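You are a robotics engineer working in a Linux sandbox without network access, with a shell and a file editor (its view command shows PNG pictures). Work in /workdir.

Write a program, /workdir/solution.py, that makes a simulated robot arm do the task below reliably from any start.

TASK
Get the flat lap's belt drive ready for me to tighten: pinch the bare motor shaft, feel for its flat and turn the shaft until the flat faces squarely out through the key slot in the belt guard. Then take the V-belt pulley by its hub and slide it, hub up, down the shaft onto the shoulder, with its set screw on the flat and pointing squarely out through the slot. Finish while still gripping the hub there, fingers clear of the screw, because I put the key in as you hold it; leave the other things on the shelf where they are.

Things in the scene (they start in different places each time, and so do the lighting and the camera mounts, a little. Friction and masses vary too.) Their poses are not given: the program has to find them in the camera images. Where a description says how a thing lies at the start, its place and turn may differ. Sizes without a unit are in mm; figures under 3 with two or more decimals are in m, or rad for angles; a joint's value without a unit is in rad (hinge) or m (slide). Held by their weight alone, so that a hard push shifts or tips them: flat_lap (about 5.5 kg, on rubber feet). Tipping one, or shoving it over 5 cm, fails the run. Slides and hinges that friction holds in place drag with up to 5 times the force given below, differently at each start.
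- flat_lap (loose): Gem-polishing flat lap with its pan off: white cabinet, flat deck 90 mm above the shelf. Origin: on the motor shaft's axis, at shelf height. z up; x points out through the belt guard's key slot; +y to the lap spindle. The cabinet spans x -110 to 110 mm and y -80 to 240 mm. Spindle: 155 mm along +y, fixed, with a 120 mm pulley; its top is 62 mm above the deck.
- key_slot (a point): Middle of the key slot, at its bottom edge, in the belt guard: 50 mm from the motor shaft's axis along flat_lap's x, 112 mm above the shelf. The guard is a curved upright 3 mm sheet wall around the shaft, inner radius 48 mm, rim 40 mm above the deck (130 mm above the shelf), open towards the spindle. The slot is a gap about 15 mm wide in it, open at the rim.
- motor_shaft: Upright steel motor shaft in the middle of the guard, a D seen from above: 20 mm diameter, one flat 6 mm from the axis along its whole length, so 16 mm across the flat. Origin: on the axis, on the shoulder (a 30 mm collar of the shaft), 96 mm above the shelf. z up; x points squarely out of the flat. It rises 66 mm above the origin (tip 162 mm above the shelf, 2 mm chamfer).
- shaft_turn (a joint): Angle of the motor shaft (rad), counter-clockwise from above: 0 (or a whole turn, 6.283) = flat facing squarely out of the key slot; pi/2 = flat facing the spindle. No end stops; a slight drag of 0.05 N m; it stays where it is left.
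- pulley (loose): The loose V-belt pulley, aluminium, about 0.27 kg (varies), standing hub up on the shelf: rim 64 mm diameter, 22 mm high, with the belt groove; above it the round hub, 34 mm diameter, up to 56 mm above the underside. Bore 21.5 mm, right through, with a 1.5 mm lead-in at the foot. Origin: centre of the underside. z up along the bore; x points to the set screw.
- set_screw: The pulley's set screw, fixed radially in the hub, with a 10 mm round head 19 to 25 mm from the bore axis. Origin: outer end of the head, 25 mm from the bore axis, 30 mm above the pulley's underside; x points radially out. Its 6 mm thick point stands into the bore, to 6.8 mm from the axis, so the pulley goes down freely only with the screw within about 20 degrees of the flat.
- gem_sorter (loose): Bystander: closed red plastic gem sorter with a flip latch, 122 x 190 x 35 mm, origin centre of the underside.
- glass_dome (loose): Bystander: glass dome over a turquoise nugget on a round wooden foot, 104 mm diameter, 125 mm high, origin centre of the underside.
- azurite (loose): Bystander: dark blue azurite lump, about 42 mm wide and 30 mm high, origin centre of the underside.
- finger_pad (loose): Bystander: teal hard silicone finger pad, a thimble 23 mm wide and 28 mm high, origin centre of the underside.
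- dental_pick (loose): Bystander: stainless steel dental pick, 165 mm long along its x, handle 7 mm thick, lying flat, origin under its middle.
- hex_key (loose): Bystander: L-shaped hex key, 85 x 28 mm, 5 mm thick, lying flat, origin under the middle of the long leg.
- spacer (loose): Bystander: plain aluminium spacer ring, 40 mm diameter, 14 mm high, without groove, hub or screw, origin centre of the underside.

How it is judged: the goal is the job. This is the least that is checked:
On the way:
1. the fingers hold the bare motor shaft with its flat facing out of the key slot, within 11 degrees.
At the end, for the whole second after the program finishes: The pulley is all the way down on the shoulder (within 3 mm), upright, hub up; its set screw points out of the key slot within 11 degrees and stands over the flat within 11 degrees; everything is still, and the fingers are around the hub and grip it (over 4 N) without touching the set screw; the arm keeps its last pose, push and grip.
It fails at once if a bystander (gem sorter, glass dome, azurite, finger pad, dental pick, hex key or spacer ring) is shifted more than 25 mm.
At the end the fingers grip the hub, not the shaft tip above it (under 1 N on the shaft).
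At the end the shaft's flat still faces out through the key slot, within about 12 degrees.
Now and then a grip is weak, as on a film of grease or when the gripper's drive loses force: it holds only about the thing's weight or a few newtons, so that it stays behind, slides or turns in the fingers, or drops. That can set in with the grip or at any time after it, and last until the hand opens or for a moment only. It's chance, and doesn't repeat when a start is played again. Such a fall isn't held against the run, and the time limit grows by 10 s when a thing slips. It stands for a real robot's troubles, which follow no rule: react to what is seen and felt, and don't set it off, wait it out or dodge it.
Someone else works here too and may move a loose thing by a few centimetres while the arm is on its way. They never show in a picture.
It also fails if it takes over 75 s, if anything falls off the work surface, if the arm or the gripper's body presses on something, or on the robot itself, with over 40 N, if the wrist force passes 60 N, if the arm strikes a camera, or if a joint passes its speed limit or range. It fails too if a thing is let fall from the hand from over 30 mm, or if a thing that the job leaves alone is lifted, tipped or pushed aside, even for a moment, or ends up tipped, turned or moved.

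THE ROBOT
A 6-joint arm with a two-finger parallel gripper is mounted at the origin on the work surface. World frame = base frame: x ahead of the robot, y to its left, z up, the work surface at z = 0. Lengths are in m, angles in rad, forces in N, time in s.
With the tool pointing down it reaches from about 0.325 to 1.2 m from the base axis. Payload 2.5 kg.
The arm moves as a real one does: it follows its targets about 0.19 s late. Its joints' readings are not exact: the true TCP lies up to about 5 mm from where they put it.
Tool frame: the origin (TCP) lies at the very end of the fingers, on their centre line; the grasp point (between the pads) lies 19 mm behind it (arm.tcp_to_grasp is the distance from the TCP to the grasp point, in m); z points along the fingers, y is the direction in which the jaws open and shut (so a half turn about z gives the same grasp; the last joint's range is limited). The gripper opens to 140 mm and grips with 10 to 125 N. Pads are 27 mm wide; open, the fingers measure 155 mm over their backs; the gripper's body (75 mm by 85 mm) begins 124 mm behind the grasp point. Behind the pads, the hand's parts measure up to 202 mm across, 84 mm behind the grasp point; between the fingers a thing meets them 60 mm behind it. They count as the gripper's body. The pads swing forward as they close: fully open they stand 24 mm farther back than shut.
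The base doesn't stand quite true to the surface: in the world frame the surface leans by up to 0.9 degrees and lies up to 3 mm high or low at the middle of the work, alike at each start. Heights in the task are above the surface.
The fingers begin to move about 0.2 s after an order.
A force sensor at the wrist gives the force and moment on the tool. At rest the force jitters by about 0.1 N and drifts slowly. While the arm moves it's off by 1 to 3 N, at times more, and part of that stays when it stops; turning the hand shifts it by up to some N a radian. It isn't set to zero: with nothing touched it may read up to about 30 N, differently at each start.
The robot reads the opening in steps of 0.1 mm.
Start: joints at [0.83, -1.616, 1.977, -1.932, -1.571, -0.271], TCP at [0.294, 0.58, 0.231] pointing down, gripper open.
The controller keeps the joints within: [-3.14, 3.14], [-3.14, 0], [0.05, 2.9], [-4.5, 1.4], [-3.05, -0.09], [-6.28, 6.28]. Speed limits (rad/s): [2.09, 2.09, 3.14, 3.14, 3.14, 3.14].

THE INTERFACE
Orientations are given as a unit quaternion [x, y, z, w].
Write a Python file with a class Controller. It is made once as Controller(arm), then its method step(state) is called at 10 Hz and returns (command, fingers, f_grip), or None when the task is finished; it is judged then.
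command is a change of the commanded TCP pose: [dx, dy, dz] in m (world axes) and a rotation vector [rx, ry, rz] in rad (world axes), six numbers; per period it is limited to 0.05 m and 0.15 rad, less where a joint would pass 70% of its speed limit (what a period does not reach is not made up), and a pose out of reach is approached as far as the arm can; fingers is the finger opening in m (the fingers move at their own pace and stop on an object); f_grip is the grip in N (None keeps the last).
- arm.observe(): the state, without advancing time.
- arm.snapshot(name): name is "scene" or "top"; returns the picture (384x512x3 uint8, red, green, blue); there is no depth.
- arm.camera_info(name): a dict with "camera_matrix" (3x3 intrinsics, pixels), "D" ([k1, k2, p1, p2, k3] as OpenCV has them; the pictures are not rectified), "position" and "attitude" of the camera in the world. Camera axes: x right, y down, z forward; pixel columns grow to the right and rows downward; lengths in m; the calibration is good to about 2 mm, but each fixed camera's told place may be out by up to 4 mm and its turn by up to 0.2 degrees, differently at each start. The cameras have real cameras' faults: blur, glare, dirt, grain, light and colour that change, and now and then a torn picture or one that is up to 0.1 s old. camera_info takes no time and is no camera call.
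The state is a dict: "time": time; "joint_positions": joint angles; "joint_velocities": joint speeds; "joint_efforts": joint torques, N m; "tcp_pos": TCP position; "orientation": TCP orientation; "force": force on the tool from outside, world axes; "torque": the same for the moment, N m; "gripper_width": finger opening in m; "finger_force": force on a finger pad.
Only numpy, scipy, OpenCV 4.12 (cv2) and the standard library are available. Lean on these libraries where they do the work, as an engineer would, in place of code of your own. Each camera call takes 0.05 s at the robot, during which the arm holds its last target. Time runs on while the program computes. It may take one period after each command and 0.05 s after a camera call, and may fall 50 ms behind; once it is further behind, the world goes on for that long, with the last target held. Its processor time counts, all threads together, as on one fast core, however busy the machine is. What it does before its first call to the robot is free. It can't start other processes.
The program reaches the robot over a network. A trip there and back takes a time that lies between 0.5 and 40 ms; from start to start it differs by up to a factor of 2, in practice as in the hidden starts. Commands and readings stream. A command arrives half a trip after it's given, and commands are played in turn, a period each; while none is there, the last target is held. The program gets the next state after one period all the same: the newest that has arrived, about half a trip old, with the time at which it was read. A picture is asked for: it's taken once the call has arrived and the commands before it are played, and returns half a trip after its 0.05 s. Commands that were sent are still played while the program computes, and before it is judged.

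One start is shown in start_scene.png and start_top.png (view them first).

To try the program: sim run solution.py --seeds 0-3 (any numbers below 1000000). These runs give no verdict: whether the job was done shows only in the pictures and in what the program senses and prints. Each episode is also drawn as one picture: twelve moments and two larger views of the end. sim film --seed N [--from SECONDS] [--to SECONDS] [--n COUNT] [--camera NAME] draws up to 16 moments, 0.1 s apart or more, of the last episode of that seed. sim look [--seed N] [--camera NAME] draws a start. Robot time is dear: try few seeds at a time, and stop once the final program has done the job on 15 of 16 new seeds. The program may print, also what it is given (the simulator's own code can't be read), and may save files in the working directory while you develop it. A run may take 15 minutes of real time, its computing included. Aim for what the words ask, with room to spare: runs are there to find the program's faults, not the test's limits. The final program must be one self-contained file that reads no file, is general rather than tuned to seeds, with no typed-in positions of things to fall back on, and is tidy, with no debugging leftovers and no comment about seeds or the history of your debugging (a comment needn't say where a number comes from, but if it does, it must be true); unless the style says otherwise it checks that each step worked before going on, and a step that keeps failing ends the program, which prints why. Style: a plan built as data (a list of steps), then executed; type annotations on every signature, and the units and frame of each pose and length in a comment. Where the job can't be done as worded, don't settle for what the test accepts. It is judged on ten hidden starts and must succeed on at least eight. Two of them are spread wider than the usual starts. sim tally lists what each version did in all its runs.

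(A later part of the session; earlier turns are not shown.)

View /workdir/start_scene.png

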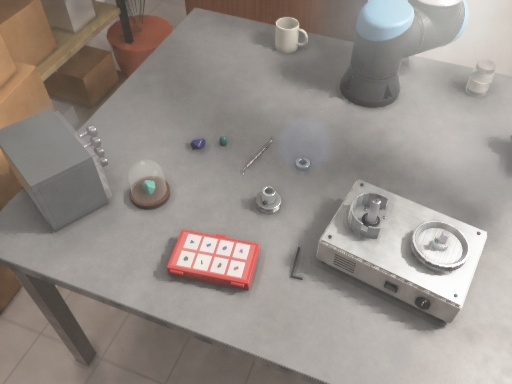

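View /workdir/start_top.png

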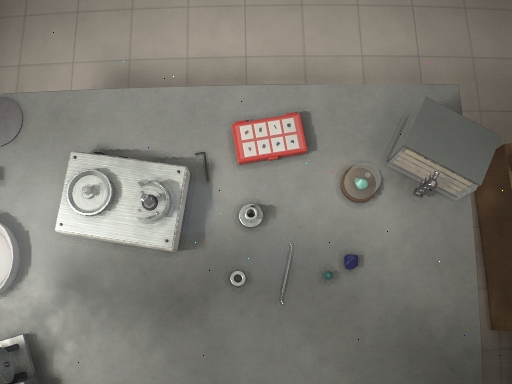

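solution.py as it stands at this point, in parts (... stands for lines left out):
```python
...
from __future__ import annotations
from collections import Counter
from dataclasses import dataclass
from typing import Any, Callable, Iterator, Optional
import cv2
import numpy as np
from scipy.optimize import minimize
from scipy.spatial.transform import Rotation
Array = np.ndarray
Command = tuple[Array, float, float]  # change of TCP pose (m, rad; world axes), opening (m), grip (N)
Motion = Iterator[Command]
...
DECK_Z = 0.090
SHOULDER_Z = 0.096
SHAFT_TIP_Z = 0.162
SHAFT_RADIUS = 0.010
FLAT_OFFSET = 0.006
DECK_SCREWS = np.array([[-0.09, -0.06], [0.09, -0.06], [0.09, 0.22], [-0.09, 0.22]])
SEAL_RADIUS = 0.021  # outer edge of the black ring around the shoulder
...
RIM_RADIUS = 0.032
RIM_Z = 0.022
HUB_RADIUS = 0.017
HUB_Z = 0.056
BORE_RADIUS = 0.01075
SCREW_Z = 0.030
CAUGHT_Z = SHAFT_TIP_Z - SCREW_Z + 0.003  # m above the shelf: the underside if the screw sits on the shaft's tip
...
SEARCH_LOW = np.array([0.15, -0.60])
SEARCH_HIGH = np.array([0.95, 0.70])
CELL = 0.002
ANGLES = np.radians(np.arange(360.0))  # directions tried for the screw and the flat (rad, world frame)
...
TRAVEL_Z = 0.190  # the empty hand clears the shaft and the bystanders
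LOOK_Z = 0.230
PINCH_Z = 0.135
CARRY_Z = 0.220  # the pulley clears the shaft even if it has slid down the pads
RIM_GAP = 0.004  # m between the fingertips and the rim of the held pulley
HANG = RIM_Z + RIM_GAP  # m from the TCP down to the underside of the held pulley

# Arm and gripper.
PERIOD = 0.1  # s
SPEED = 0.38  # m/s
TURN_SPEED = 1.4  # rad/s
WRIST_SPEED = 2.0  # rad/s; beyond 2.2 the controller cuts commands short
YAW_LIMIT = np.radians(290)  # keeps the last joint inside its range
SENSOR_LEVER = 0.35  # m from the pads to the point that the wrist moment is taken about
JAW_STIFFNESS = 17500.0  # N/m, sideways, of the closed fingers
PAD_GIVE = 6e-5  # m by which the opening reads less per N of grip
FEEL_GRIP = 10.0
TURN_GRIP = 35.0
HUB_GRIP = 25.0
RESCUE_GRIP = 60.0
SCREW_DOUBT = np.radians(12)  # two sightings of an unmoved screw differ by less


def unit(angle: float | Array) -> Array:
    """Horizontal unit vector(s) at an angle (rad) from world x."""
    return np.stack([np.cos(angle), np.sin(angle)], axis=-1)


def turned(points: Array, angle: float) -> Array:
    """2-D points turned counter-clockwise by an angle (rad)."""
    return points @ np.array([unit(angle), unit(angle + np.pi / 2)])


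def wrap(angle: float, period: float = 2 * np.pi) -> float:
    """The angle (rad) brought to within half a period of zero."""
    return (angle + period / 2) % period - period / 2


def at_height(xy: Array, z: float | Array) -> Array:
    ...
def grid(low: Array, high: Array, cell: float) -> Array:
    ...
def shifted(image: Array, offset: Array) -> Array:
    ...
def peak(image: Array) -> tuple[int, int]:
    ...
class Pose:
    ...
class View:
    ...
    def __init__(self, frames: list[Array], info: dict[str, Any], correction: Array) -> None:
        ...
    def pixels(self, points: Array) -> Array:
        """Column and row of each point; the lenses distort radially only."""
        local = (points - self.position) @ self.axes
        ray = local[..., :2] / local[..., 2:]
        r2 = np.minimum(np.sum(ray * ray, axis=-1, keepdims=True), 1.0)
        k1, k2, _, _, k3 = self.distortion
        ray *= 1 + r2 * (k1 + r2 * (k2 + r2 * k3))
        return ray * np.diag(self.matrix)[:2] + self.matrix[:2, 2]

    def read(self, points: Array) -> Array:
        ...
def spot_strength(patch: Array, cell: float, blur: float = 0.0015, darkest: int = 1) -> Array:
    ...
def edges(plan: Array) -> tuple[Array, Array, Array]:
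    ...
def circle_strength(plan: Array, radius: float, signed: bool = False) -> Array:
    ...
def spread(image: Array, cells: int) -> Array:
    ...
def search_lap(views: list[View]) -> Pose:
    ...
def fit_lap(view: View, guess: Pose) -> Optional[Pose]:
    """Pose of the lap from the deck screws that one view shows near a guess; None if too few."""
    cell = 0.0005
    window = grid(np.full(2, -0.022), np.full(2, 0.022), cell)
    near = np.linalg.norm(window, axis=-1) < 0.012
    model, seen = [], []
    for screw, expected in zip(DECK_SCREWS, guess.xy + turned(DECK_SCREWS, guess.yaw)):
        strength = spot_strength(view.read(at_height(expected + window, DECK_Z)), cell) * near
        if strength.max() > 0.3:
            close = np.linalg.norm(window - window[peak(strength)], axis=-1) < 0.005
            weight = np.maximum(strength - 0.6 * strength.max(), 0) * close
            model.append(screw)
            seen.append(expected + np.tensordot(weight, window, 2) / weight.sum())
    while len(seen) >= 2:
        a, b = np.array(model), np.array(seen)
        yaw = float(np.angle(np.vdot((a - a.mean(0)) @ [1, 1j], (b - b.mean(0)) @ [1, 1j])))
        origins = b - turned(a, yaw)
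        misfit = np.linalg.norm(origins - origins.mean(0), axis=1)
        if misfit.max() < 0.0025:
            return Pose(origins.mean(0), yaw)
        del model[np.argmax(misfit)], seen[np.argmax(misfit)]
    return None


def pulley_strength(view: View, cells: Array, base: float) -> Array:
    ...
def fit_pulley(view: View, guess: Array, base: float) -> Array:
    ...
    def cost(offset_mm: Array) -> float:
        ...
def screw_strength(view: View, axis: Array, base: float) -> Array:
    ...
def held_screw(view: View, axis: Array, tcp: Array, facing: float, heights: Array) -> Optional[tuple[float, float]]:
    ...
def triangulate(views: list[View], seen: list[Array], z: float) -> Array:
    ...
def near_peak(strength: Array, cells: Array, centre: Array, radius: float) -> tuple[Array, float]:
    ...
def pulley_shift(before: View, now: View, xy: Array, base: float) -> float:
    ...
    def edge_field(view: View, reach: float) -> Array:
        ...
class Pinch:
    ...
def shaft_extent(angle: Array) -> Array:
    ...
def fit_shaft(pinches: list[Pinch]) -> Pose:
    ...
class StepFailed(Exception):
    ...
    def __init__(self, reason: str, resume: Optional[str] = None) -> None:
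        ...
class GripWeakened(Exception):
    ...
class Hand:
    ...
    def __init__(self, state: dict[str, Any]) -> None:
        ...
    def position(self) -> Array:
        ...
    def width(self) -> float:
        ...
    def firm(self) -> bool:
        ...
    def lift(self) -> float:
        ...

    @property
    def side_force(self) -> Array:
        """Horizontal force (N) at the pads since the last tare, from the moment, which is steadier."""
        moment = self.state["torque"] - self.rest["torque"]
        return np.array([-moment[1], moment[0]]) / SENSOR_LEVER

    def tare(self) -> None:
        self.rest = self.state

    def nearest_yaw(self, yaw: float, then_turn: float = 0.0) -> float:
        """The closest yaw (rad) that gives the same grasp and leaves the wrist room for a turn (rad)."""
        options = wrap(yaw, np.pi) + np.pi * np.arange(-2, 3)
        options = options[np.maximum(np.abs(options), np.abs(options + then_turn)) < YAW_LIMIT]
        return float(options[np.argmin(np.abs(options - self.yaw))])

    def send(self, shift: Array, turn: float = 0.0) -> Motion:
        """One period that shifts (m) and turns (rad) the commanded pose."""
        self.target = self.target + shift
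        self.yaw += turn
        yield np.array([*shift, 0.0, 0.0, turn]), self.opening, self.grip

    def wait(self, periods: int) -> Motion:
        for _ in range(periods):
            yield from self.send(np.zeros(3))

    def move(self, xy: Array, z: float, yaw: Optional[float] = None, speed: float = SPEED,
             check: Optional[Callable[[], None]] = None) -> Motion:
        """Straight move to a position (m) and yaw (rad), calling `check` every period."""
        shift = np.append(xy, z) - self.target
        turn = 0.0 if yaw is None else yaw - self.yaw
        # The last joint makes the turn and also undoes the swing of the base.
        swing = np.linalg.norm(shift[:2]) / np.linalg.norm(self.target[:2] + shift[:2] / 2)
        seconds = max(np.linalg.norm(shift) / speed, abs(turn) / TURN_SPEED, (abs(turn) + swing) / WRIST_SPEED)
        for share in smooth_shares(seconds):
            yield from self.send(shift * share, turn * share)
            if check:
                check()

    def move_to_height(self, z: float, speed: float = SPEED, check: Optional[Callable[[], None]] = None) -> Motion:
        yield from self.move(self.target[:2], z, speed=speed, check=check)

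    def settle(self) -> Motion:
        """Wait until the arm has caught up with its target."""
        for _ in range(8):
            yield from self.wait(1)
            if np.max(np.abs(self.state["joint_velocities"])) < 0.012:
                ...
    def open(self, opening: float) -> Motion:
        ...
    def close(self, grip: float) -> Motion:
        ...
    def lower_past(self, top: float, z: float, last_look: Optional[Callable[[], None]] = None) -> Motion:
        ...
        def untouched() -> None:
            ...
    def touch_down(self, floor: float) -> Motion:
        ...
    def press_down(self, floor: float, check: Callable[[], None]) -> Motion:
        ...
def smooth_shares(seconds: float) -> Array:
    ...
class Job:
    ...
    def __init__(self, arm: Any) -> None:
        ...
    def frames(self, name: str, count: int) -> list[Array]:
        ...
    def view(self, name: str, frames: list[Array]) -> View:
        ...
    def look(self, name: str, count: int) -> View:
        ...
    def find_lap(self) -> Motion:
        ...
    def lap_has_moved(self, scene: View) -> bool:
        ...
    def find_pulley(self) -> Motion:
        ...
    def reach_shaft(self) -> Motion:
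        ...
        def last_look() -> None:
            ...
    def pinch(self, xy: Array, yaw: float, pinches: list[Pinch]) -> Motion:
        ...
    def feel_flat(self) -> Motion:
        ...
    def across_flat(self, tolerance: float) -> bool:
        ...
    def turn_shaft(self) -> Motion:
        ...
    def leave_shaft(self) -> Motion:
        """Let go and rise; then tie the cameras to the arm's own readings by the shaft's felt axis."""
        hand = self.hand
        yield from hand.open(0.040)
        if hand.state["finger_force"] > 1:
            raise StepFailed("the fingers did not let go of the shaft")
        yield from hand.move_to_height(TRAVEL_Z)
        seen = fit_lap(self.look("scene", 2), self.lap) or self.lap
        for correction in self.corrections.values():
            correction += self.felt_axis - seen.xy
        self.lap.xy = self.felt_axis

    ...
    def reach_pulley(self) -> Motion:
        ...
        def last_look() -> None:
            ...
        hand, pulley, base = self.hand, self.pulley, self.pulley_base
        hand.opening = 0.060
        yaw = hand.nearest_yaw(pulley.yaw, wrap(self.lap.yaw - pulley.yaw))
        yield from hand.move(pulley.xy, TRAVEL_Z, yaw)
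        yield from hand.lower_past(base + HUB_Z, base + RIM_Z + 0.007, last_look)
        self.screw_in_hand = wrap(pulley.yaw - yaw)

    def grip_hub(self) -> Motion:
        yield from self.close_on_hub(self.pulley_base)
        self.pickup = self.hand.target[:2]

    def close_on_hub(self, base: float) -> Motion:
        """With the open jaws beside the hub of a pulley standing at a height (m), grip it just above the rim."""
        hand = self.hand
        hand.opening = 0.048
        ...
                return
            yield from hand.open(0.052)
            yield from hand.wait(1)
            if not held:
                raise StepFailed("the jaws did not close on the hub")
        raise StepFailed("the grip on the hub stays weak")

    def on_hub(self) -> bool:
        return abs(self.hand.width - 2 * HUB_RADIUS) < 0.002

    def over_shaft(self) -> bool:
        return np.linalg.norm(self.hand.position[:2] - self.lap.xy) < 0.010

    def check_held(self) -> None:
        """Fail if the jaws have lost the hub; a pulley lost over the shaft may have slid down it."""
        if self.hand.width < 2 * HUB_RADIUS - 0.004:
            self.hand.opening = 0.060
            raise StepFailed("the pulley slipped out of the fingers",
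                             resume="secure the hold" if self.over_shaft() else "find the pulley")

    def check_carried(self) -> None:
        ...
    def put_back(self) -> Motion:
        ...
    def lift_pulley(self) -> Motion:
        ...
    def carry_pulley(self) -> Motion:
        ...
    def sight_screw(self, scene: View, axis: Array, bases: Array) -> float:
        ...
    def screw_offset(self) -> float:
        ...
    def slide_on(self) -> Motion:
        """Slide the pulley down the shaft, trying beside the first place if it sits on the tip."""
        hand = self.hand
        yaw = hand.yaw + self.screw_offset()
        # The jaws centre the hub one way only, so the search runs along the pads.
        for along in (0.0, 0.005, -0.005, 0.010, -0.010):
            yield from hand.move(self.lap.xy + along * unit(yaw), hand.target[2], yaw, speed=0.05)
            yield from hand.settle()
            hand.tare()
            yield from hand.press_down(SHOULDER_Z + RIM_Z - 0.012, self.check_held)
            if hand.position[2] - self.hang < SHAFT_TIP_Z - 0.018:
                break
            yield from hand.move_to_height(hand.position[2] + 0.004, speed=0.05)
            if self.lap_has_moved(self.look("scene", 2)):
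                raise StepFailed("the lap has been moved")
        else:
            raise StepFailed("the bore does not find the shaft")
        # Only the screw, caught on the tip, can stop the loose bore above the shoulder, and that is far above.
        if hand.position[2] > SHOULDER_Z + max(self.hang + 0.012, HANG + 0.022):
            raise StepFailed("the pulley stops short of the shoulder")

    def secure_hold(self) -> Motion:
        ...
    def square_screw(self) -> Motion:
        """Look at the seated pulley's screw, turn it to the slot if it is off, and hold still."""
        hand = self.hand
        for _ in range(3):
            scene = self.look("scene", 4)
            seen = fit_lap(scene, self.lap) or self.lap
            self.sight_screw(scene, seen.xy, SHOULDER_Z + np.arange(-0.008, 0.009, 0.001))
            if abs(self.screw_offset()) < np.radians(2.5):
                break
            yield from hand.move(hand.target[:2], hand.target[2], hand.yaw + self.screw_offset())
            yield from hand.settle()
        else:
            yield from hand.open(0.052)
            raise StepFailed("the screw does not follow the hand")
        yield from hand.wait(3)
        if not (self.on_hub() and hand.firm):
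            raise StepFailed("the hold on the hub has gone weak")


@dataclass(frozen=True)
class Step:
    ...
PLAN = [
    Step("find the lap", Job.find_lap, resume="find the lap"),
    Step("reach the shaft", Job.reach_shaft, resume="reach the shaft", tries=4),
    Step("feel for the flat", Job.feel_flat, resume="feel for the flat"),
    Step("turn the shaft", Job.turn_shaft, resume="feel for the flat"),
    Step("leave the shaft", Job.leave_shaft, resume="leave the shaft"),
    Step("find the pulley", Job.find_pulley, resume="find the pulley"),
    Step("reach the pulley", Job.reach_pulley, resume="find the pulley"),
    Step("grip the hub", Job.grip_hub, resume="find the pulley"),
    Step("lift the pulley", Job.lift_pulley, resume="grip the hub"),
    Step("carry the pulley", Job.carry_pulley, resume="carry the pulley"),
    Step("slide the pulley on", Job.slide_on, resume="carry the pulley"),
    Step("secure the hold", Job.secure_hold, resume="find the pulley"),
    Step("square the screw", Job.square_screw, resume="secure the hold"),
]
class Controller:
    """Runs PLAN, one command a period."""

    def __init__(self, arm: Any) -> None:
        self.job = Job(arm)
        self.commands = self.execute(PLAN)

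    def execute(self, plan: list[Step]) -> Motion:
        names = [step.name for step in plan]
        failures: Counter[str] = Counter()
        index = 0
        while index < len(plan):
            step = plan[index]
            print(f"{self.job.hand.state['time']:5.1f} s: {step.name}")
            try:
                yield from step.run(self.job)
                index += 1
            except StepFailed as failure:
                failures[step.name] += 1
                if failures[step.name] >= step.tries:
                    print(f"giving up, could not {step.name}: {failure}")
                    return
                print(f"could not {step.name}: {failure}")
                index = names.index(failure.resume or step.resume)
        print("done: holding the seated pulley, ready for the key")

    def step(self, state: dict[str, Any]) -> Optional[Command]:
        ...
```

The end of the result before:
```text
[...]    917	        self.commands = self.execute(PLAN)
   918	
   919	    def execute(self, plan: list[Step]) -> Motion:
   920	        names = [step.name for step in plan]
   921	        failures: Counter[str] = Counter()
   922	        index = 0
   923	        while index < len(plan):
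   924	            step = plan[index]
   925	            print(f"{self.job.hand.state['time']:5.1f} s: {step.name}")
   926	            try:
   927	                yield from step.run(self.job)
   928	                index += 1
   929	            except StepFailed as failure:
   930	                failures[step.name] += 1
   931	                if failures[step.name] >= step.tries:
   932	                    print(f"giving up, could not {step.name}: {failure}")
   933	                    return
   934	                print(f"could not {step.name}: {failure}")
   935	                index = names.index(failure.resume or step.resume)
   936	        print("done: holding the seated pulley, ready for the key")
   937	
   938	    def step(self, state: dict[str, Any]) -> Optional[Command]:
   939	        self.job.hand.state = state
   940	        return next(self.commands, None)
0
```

```bash
cd /workdir; python3 - <<'E'
s=open('solution.py').read()
def rep(a,b):
    global s
    assert s.count(a)==1,(s.count(a),a)
    s=s.replace(a,b)
rep('''        seen = fit_lap(self.look("scene", 2), self.lap) or self.lap
        for corr''','''        scene = self.look("scene", 2)
        if self.lap_has_moved(scene) and abs(wrap(self.lap.yaw - self.flat)) > np.radians(3):
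            raise StepFailed("the lap has been turned meanwhile", resume="reach the shaft")
        seen = fit_lap(scene, self.lap) or self.lap
        for corr''')
rep("hand.move_to_height(hand.position[2] + 0.004, speed=0.05)","hand.move_to_height(max(hand.position[2], SHAFT_TIP_Z + self.hang) + 0.004, speed=0.05)")
rep("def wrap(angle: float, period: float = 2 * np.pi) -> float:","def wrap(angle: float | Array, period: float = 2 * np.pi) -> float | Array:")
rep('"""Column and row of each point; the lenses distort radially only."""','"""Column and row of each point (radial distortion only; lighter than cv2.projectPoints on dense grids)."""')
rep('''        yaw = float(np.angle(np.vdot(''','''        # Least-squares turn of the model onto the sightings, with the points as complex numbers.
        yaw = float(np.angle(np.vdot(''')
rep('''    def grip_hub(self) -> Motion:
''','''    def grip_hub(self) -> Motion:
        """Grip the standing pulley and note the place, in case it has to be put back."""
''')
rep('''    def on_hub(self) -> bool:
''','''    def on_hub(self) -> bool:
        """Whether the jaws are as far apart as the hub is thick."""
''')
rep('''    def over_shaft(self) -> bool:
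        return np.linalg.norm(self.hand.position[:2] - self.lap.xy) < 0.010

''','')
rep('''            self.hand.opening = 0.060
            raise StepFailed("the pulley slipped''','''            self.hand.opening = 0.060
            over_shaft = np.linalg.norm(self.hand.position[:2] - self.lap.xy) < 0.010
            raise StepFailed("the pulley slipped''')
rep("if self.over_shaft() else","if over_shaft else")
rep('''            raise StepFailed("the hold on the hub has gone weak")
''','''            raise StepFailed("the hold on the hub has gone weak")
        print(f"screw {np.degrees(self.screw_offset()):+.1f} deg from the slot, underside about "
              f"{1000 * (hand.position[2] - self.hang):.0f} mm up, grip {hand.state['finger_force']:.0f} N")
''')
rep('''FEEL_GRIP = 10.0
TURN_GRIP = 35.0
HUB_GRIP = 25.0
RESCUE_GRIP = 60.0
SCREW_DOUBT = np.radians(12)  # two''','''FEEL_GRIP = 10.0  # N
TURN_GRIP = 35.0  # N
HUB_GRIP = 25.0  # N
RESCUE_GRIP = 60.0  # N, asked for when the grip on the pulley weakens in the air
SCREW_DOUBT = np.radians(12)  # rad; two''')
rep("np.radians(290)  # keeps","np.radians(290)  # rad; keeps")
rep('''    def tare(self) -> None:
''','''    def tare(self) -> None:
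        """Take the present force and moment as zero."""
''')
rep('''    def wait(self, periods: int) -> Motion:
''','''    def wait(self, periods: int) -> Motion:
        """Keep the commanded pose for some periods."""
''')
rep('''check: Optional[Callable[[], None]] = None) -> Motion:
        yield from self.move(''','''check: Optional[Callable[[], None]] = None) -> Motion:
        """Vertical move to a height (m)."""
        yield from self.move(''')
rep('''    def execute(self, plan: list[Step]) -> Motion:
''','''    def execute(self, plan: list[Step]) -> Motion:
        """Run the steps in order, going back after a failed check and giving up when one keeps failing."""
''')
open('solution.py','w').write(s)
E
sed -n 275,670p solution.py; awk 'length>120' solution.py; sim run solution.py --seeds 100-107 | grep -v " s: "
```

```text
        box = np.array([(x, side * y, z) for x in (-0.015, 0.015) for y in (0.015, 0.027) for z in (-0.004, 0.08)])
        finger = (tcp + at_height(turned(box[:, :2], facing), box[:, 2]) - centre) @ plane.T
        cv2.fillConvexPoly(strength, cv2.convexHull(((finger + reach) / cell).astype(np.int32)), 0)
    angle, height = np.meshgrid(facing + np.radians(np.arange(-45, 46)), heights)
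    places = (at_height(axis + 0.0215 * unit(angle), height) - centre) @ plane.T
    found = cv2.remap(strength, ((places + reach) / cell).astype(np.float32), None, cv2.INTER_LINEAR)
    if found.max() < 0.4:
        return None
    blobs = cv2.connectedComponents((found > 0.8 * found.max()).astype(np.uint8))[1]
    head = blobs == blobs[peak(found)]
    return float(angle[head].mean()), float(height[head].mean())


def triangulate(views: list[View], seen: list[Array], z: float) -> Array:
    """Horizontal position (m) of a point that one or two views put at `seen` (m) for a rough height z (m)."""
    slopes = np.array([(view.position[:2] - xy) / (view.position[2] - z) for view, xy in zip(views, seen)])
    parallax = slopes[0] - slopes[-1]
    rise = np.clip((seen[-1] - seen[0]) @ parallax / (parallax @ parallax + 1e-9), -0.006, 0.006)
    return np.mean(seen + slopes * rise, axis=0)


def near_peak(strength: Array, cells: Array, centre: Array, radius: float) -> tuple[Array, float]:
    """The strongest cell (m) within a radius (m) of a centre, and its strength."""
    index = peak(strength * (np.linalg.norm(cells - centre, axis=-1) <= radius))
    return cells[index], float(strength[index])


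def pulley_shift(before: View, now: View, xy: Array, base: float) -> float:
    """How far (m) the pulley at xy and a height (m) has moved between two views of one camera."""
    def edge_field(view: View, reach: float) -> Array:
        weight, cos, sin = edges(view.read(at_height(grid(xy - reach, xy + reach, CELL), base + RIM_Z)))
        return np.dstack([weight * cos, weight * sin])

    match = cv2.matchTemplate(edge_field(now, 0.09), edge_field(before, 0.04), cv2.TM_CCORR)
    return CELL * float(np.linalg.norm(np.array(peak(match)) - np.array(match.shape) // 2))


@dataclass
class Pinch:
    """One closing of the jaws on the shaft."""

    direction: float  # rad, world frame: the line along which the jaws close
    middle: float  # m along that direction from the world origin, midway between the pads
    width: float  # m between the pads, with their give taken out


def shaft_extent(angle: Array) -> Array:
    """How far (m) the D-shaped shaft reaches from its axis at an angle (rad) from the flat's normal."""
    corner = np.arccos(FLAT_OFFSET / SHAFT_RADIUS)
    return SHAFT_RADIUS * np.cos(np.maximum(corner - np.abs(wrap(angle)), 0))


def fit_shaft(pinches: list[Pinch]) -> Pose:
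    """The shaft's axis and the direction of its flat that explain three or more pinches best."""
    direction, middle, width = np.array([(p.direction, p.middle, p.width) for p in pinches]).T
    ahead = shaft_extent(direction[:, None] - ANGLES)
    behind = shaft_extent(direction[:, None] + np.pi - ANGLES)
    width_error = width[:, None] - (ahead + behind)
    width_error -= width_error.sum(0) / (len(pinches) + 1)
    along = middle[:, None] - (ahead - behind) / 2
    axes = np.linalg.lstsq(unit(direction), along, rcond=None)[0]
    middle_error = along - unit(direction) @ axes
    best = np.argmin(np.sum((width_error / 0.00012) ** 2 + (middle_error / 0.0003) ** 2, axis=0))
    return Pose(axes[:, best], float(ANGLES[best]))


class StepFailed(Exception):
    """A step's check did not pass; `resume` overrides the step that the plan goes back to."""

    def __init__(self, reason: str, resume: Optional[str] = None) -> None:
        super().__init__(reason)
        self.resume = resume


class GripWeakened(Exception):
    """The pads have lost their force while carrying."""


class Hand:
    """Motions of the downward-pointing hand; each is a generator of one command a period."""

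    def __init__(self, state: dict[str, Any]) -> None:
        self.state = state
        self.target = np.array(state["tcp_pos"])  # m, commanded TCP position
        self.yaw = float(Rotation.from_quat(state["orientation"]).as_euler("xyz")[2])  # rad, commanded
        self.opening = float(state["gripper_width"])  # m, commanded
        self.grip = FEEL_GRIP
        self.rest = state  # the readings with nothing touched

    @property
    def position(self) -> Array:
        """Measured TCP position (m)."""
        return np.asarray(self.state["tcp_pos"])

    @property
    def width(self) -> float:
        """Size (m) of the thing between the pads."""
        return self.state["gripper_width"] + PAD_GIVE * self.state["finger_force"]

    @property
    def firm(self) -> bool:
        """Whether the pads press about as hard as they were told to."""
        return self.state["finger_force"] > 0.6 * self.grip

    @property
    def lift(self) -> float:
        """Upward force (N) on the tool since the last tare."""
        return float(self.state["force"][2] - self.rest["force"][2])

    @property
    def side_force(self) -> Array:
        """Horizontal force (N) at the pads since the last tare, from the moment, which is steadier."""
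        moment = self.state["torque"] - self.rest["torque"]
        return np.array([-moment[1], moment[0]]) / SENSOR_LEVER

    def tare(self) -> None:
        """Take the present force and moment as zero."""
        self.rest = self.state

    def nearest_yaw(self, yaw: float, then_turn: float = 0.0) -> float:
        """The closest yaw (rad) that gives the same grasp and leaves the wrist room for a turn (rad)."""
        options = wrap(yaw, np.pi) + np.pi * np.arange(-2, 3)
        options = options[np.maximum(np.abs(options), np.abs(options + then_turn)) < YAW_LIMIT]
        return float(options[np.argmin(np.abs(options - self.yaw))])

    def send(self, shift: Array, turn: float = 0.0) -> Motion:
        """One period that shifts (m) and turns (rad) the commanded pose."""
        self.target = self.target + shift
        self.yaw += turn
        yield np.array([*shift, 0.0, 0.0, turn]), self.opening, self.grip

    def wait(self, periods: int) -> Motion:
        """Keep the commanded pose for some periods."""
        for _ in range(periods):
            yield from self.send(np.zeros(3))

    def move(self, xy: Array, z: float, yaw: Optional[float] = None, speed: float = SPEED,
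             check: Optional[Callable[[], None]] = None) -> Motion:
        """Straight move to a position (m) and yaw (rad), calling `check` every period."""
        shift = np.append(xy, z) - self.target
        turn = 0.0 if yaw is None else yaw - self.yaw
        # The last joint makes the turn and also undoes the swing of the base.
        swing = np.linalg.norm(shift[:2]) / np.linalg.norm(self.target[:2] + shift[:2] / 2)
        seconds = max(np.linalg.norm(shift) / speed, abs(turn) / TURN_SPEED, (abs(turn) + swing) / WRIST_SPEED)
        for share in smooth_shares(seconds):
            yield from self.send(shift * share, turn * share)
            if check:
                check()

    def move_to_height(self, z: float, speed: float = SPEED, check: Optional[Callable[[], None]] = None) -> Motion:
        """Vertical move to a height (m)."""
        yield from self.move(self.target[:2], z, speed=speed, check=check)

    def settle(self) -> Motion:
        """Wait until the arm has caught up with its target."""
        for _ in range(8):
            yield from self.wait(1)
            if np.max(np.abs(self.state["joint_velocities"])) < 0.012:
                return

    def open(self, opening: float) -> Motion:
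        """Open the jaws (m) and wait until they are nearly there."""
        self.opening = opening
        for _ in range(12):
            if self.state["gripper_width"] > opening - 0.008:
                return
            yield from self.wait(1)

    def close(self, grip: float) -> Motion:
        """Close the jaws and wait until they stop."""
        self.opening, self.grip = 0.0, grip
        yield from self.wait(3)
        for _ in range(12):
            before = self.state["gripper_width"]
            yield from self.wait(1)
            if abs(self.state["gripper_width"] - before) < 0.0003:
                return

    def lower_past(self, top: float, z: float, last_look: Optional[Callable[[], None]] = None) -> Motion:
        """Lower the open jaws to z (m), slowly where they could land on a thing's top (m).

        `last_look` is called with the fingertips just above that top.
        """
        def untouched() -> None:
            if self.lift > 6:
                raise StepFailed("the fingers landed on something")

        yield from self.move_to_height(top + 0.005)
        yield from self.wait(2)
        if last_look:
            last_look()
        yield from self.wait(1)
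        self.tare()
        try:
            while self.position[2] > top - 0.007:
                yield from self.send(np.array([0.0, 0.0, -0.001]))
                untouched()
            yield from self.move_to_height(z, speed=0.04, check=untouched)
        except StepFailed:
            yield from self.send(np.array([0.0, 0.0, self.position[2] + 0.01 - self.target[2]]))
            raise
        yield from self.settle()

    def touch_down(self, floor: float) -> Motion:
        """Creep down until the fingertips touch, then rise by RIM_GAP; `floor` (m) is the limit."""
        self.tare()
        while self.lift < 3:
            if self.position[2] < floor:
                raise StepFailed("the fingertips found no rim")
            yield from self.send(np.array([0.0, 0.0, self.position[2] - 0.0024 - self.target[2]]))
        yield from self.send(np.array([0.0, 0.0, self.position[2] + RIM_GAP - self.target[2]]))
        yield from self.wait(4)

    def press_down(self, floor: float, check: Callable[[], None]) -> Motion:
        """Go down, giving way sideways, until the held thing stops or the TCP is at a floor (m).

        The arm acts as a spring, so how far the target leads the TCP sets both speed and push.
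        """
        heights = []
        while self.position[2] > floor:
            check()
            heights.append(self.position[2])
            if len(heights) > 10 and heights[-9] - heights[-1] < 0.0003:
                return
            lead = np.interp(self.lift, [2.5, 8.0], [0.0024, 0.0006])
            give = 5e-5 * (self.side_force - np.clip(self.side_force, -0.5, 0.5))
            yield from self.send(np.append(np.clip(give, -0.0006, 0.0006), self.position[2] - lead - self.target[2]))


def smooth_shares(seconds: float) -> Array:
    """Shares of a move, one a period, for a move that would take some seconds at full speed."""
    ramp = np.sin(np.pi / 2 * np.arange(1, 4) / 4) ** 2
    cruise = int(np.ceil(seconds / PERIOD - 2 * ramp.sum()))
    if cruise < 0:
        speeds = np.sin(np.linspace(0, np.pi, int(np.ceil(2 * seconds / PERIOD)) + 3)[1:-1])
    else:
        speeds = np.concatenate([ramp, np.ones(cruise), ramp[::-1]])
    return speeds / speeds.sum()


class Job:
    """The steps of the job, and what has been learnt about the things on the shelf."""

    def __init__(self, arm: Any) -> None:
        self.arm = arm
        self.hand = Hand(arm.observe())
        # Horizontal correction (m) of each camera's told position.
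        self.corrections = {"scene": np.zeros(2), "top": np.zeros(2)}
        self.start_frames: dict[str, list[Array]] = {}  # taken with the arm out of the way; used once
        self.lap: Optional[Pose] = None
        self.felt_axis = np.zeros(2)  # m, where the pinches put the shaft
        self.flat = 0.0  # rad, world frame: where the shaft's flat faces
        self.pulley: Optional[Pose] = None  # where it stands before it is picked up
        self.pulley_base = 0.0  # m, height of what it stands on
        self.pulley_view: Optional[View] = None  # the scene view to compare with before it is gripped
        self.pickup = np.zeros(2)  # m, where the hand gripped the standing pulley
        self.screw_in_hand = 0.0  # rad from the tool's x axis to the set screw
        self.hang = HANG  # m from the TCP down to the pulley's underside

    # Looking

    def frames(self, name: str, count: int) -> list[Array]:
        return [self.arm.snapshot(name) for _ in range(count)]

    def view(self, name: str, frames: list[Array]) -> View:
        return View(frames, self.arm.camera_info(name), self.corrections[name])

    def look(self, name: str, count: int) -> View:
        return self.view(name, self.frames(name, count))

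    def find_lap(self) -> Motion:
        """Locate the lap, and bring the two cameras into agreement about it."""
        yield from self.hand.wait(1)
        self.start_frames = {name: self.frames(name, 4) for name in self.corrections}
        views = {name: self.view(name, frames) for name, frames in self.start_frames.items()}
        guess = search_lap(list(views.values()))
        fits = {name: fit for name, view in views.items() if (fit := fit_lap(view, guess))}
        if not fits:
            raise StepFailed("the lap's deck screws are not to be seen")
        self.lap = Pose(np.mean([fit.xy for fit in fits.values()], axis=0),
                        guess.yaw + np.mean([wrap(fit.yaw - guess.yaw) for fit in fits.values()]))
        for name, fit in fits.items():
            self.corrections[name] += self.lap.xy - fit.xy

    def lap_has_moved(self, scene: View) -> bool:
        """Look whether someone has moved the lap, and if so take up its new pose."""
        fit = fit_lap(scene, self.lap)
        if fit is None:
            fit = fit_lap(scene, search_lap([scene, self.look("top", 2)]))
        if fit is None or np.linalg.norm(fit.xy - self.lap.xy) > 0.1:
            return False  # hidden by the arm: the guarded moves that follow must tell
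        if np.linalg.norm(fit.xy - self.lap.xy) < 0.004 and abs(wrap(fit.yaw - self.lap.yaw)) < 0.04:
            return False
        self.lap = fit
        return True

    def find_pulley(self) -> Motion:
        """Locate the standing pulley and its set screw, from a place where the arm hides neither."""
        hand = self.hand
        if not self.start_frames:
            yield from hand.move_to_height(LOOK_Z)
            bearing = np.arctan2(hand.target[1], hand.target[0])
            yield from hand.move(0.58 * unit(min(bearing + 0.8, 0.9)), LOOK_Z)
            yield from hand.settle()
        views = [self.view(name, self.start_frames.pop(name, None) or self.frames(name, 4))
                 for name in ("scene", "top")]
        cells = grid(SEARCH_LOW, SEARCH_HIGH, CELL)
        local = turned(cells - self.lap.xy, -self.lap.yaw)
        on_deck = np.all(np.abs(local - DECK_SCREWS.mean(0)) < DECK_SCREWS.std(0) + 0.02, axis=-1)
        for base, allowed in ((0.0, ~on_deck), (DECK_Z, on_deck)):
            strengths = [pulley_strength(view, cells, base) * allowed for view in views]
            total = sum(spread(strength, 2) for strength in strengths)
            if total.max() > 0.85:
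                break
        else:
            raise StepFailed("no upright pulley is to be seen")
        sightings = [(view, *near_peak(strength, cells, cells[peak(total)], 0.01))
                     for view, strength in zip(views, strengths)]
        clear = [view for view, _, strength in sightings if strength > 0.3]
        axes = [fit_pulley(view, xy, base) for view, xy, _ in sightings if view in clear]
        screw = sum(screw_strength(view, axis, base) ** 2 for view, axis in zip(clear, axes))
        if screw.max() < 0.12 ** 2:
            raise StepFailed("the set screw is not to be seen")
        xy = triangulate(clear, axes, base + HUB_Z)
        # If it is found again in its old place, the look past the fingers is not to be trusted.
        unmoved = self.pulley is not None and np.linalg.norm(xy - self.pulley.xy) < 0.003
        self.pulley_view = None if unmoved else views[0]
        self.pulley, self.pulley_base = Pose(xy, float(ANGLES[np.argmax(screw)])), base

    # The shaft

    def reach_shaft(self) -> Motion:
        """Lower the open jaws around the shaft."""
        def last_look() -> None:
            if self.lap_has_moved(self.look("scene", 2)):
                raise StepFailed("the lap has been moved")

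        hand = self.hand
        hand.opening = 0.055
        if hand.target[2] < TRAVEL_Z:
            yield from hand.move_to_height(TRAVEL_Z)
        yield from hand.move(self.lap.xy, TRAVEL_Z, hand.nearest_yaw(self.lap.yaw + np.pi / 3))
        yield from hand.lower_past(SHAFT_TIP_Z, PINCH_Z, last_look)

    def pinch(self, xy: Array, yaw: float, pinches: list[Pinch]) -> Motion:
        """Pinch the shaft at a position (m) and yaw (rad), centre the jaws on it, and note the pinch.

        The jaws close slowly and the hand gives way, since a finger at full speed jolts the lap along.
        """
        hand = self.hand
        for _ in range(3):
            yield from hand.open(0.030 if len(pinches) >= 2 else 0.042)
            yield from hand.move(xy, PINCH_Z, yaw)
            yield from hand.settle()
            hand.tare()
            hand.grip = FEEL_GRIP
            jaw = unit(hand.yaw + np.pi / 2)
            hand.opening -= 0.004
            for _ in range(40):
                if hand.width < 2 * FLAT_OFFSET:
                    raise StepFailed("the shaft is not between the fingers", resume="reach the shaft")
                force = float(hand.side_force @ jaw)
                gap = max(hand.width - 2 * SHAFT_RADIUS - 0.0005, 0.0)
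                middle = hand.position[:2] @ jaw + force / JAW_STIFFNESS + np.sign(force) * gap / 2
                stalled = hand.state["gripper_width"] > hand.opening + 0.007
                if stalled and gap == 0 and abs(force) < 3:
                    break
                hand.opening = max(hand.opening - 0.002, 0.0)
                give = middle - hand.target[:2] @ jaw if abs(force) > 1 else 0.0
                yield from hand.send(np.append(jaw * give, 0.0))
            if hand.firm and gap == 0:
                pinches.append(Pinch(hand.yaw + np.pi / 2, middle, hand.width))
                hand.opening = 0.0
                return
        raise StepFailed("the pinch on the shaft stays weak or lopsided")

    def feel_flat(self) -> Motion:
        """Pinch from three sides, then across the flat that those point to; end holding it squarely."""
        hand = self.hand
        pinches: list[Pinch] = []
        for yaw in hand.yaw - np.copysign(np.pi / 3, hand.yaw) * np.arange(3):
            yield from self.pinch(hand.target[:2], yaw, pinches)
        shaft = fit_shaft(pinches)
        for _ in range(3):
            yaw = hand.nearest_yaw(shaft.yaw + np.pi / 2, wrap(self.lap.yaw - shaft.yaw))
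            yield from self.pinch(shaft.xy, yaw, pinches)
            shaft = fit_shaft(pinches)
            if self.across_flat(0.00035):
                break
        else:
            raise StepFailed("the jaws found no flat")
        self.flat = pinches[-1].direction + np.pi * round((shaft.yaw - pinches[-1].direction) / np.pi)
        self.felt_axis = shaft.xy

    def across_flat(self, tolerance: float) -> bool:
        """Whether the jaws are within a tolerance (m) of a square hold; each degree off adds 0.14 mm."""
seed 100: ran (45.83 s, 0.41 s of it while the program computed)
  peaks (forces smoothed over 0.04 s; joint_speed as a share of its limit): {'wrist_N': 25.33, 'joint_speed': 0.41}
  printed:
    screw -0.6 deg from the slot, underside about 94 mm up, grip 25 N
    done: holding the seated pulley, ready for the key
seed 101: ran (46.68 s, 0.44 s of it while the program computed)
  peaks (forces smoothed over 0.04 s; joint_speed as a share of its limit): {'wrist_N': 31.42, 'joint_speed': 0.43}
  printed:
    screw +0.2 deg from the slot, underside about 96 mm up, grip 25 N
    done: holding the seated pulley, ready for the key
seed 102: ran (47.43 s, 0.6 s of it while the program computed)
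  peaks (forces smoothed over 0.04 s; joint_speed as a share of its limit): {'wrist_N': 17.77, 'joint_speed': 0.64}; upsets: ['flat_lap was moved 26 mm at 2.3 s']
  printed:
    could not reach the shaft: the lap has been moved
    screw -0.5 deg from the slot, underside about 94 mm up, grip 25 N
    done: holding the seated pulley, ready for the key
seed 103: ran (46.51 s, 0.62 s of it while the program computed)
  peaks (forces smoothed over 0.04 s; joint_speed as a share of its limit): {'wrist_N': 33.91, 'joint_speed': 0.42}; upsets: ['flat_lap was moved 18 mm at 2.0 s']
  printed:
    could not reach the shaft: the lap has been moved
    screw -0.5 deg from the slot, underside about 93 mm up, grip 25 N
    done: holding the seated pulley, ready for the key
seed 104: ran (46.73 s, 0.42 s of it while the program computed)
  peaks (forces smoothed over 0.04 s; joint_speed as a share of its limit): {'wrist_N': 18.51, 'joint_speed': 0.57}
  printed:
    screw +0.7 deg from the slot, underside about 94 mm up, grip 25 N
    done: holding the seated pulley, ready for the key
seed 105: ran (48.95 s, 0.63 s of it while the program computed)
  peaks (forces smoothed over 0.04 s; joint_speed as a share of its limit): {'wrist_N': 25.03, 'joint_speed': 0.41}; upsets: ['flat_lap was moved 29 mm at 2.3 s']
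  printed:
    could not reach the shaft: the lap has been moved
    screw +1.9 deg from the slot, underside about 94 mm up, grip 25 N
    done: holding the seated pulley, ready for the key
seed 106: ran (47.28 s, 0.37 s of it while the program computed)
  peaks (forces smoothed over 0.04 s; joint_speed as a share of its limit): {'wrist_N': 28.12, 'joint_speed': 0.43}
  printed:
    screw +0.5 deg from the slot, underside about 95 mm up, grip 25 N
    done: holding the seated pulley, ready for the key
seed 107: ran (47.73 s, 0.41 s of it while the program computed)
  peaks (forces smoothed over 0.04 s; joint_speed as a share of its limit): {'wrist_N': 24.55, 'joint_speed': 0.41}
  printed:
    screw +0.5 deg from the slot, underside about 93 mm up, grip 25 N
    done: holding the seated pulley, ready for the key
seed 100 drawn, picture: /workdir/pics/film_84_100.png
seed 101 drawn, picture: /workdir/pics/film_84_101.png
seed 102 drawn, picture: /workdir/pics/film_84_102.png
seed 103 drawn, picture: /workdir/pics/film_84_103.png
seed 104 drawn, picture: /workdir/pics/film_84_104.png
seed 105 drawn, picture: /workdir/pics/film_84_105.png
seed 106 drawn, picture: /workdir/pics/film_84_106.png
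seed 107 drawn, picture: /workdir/pics/film_84_107.png
8 run
```

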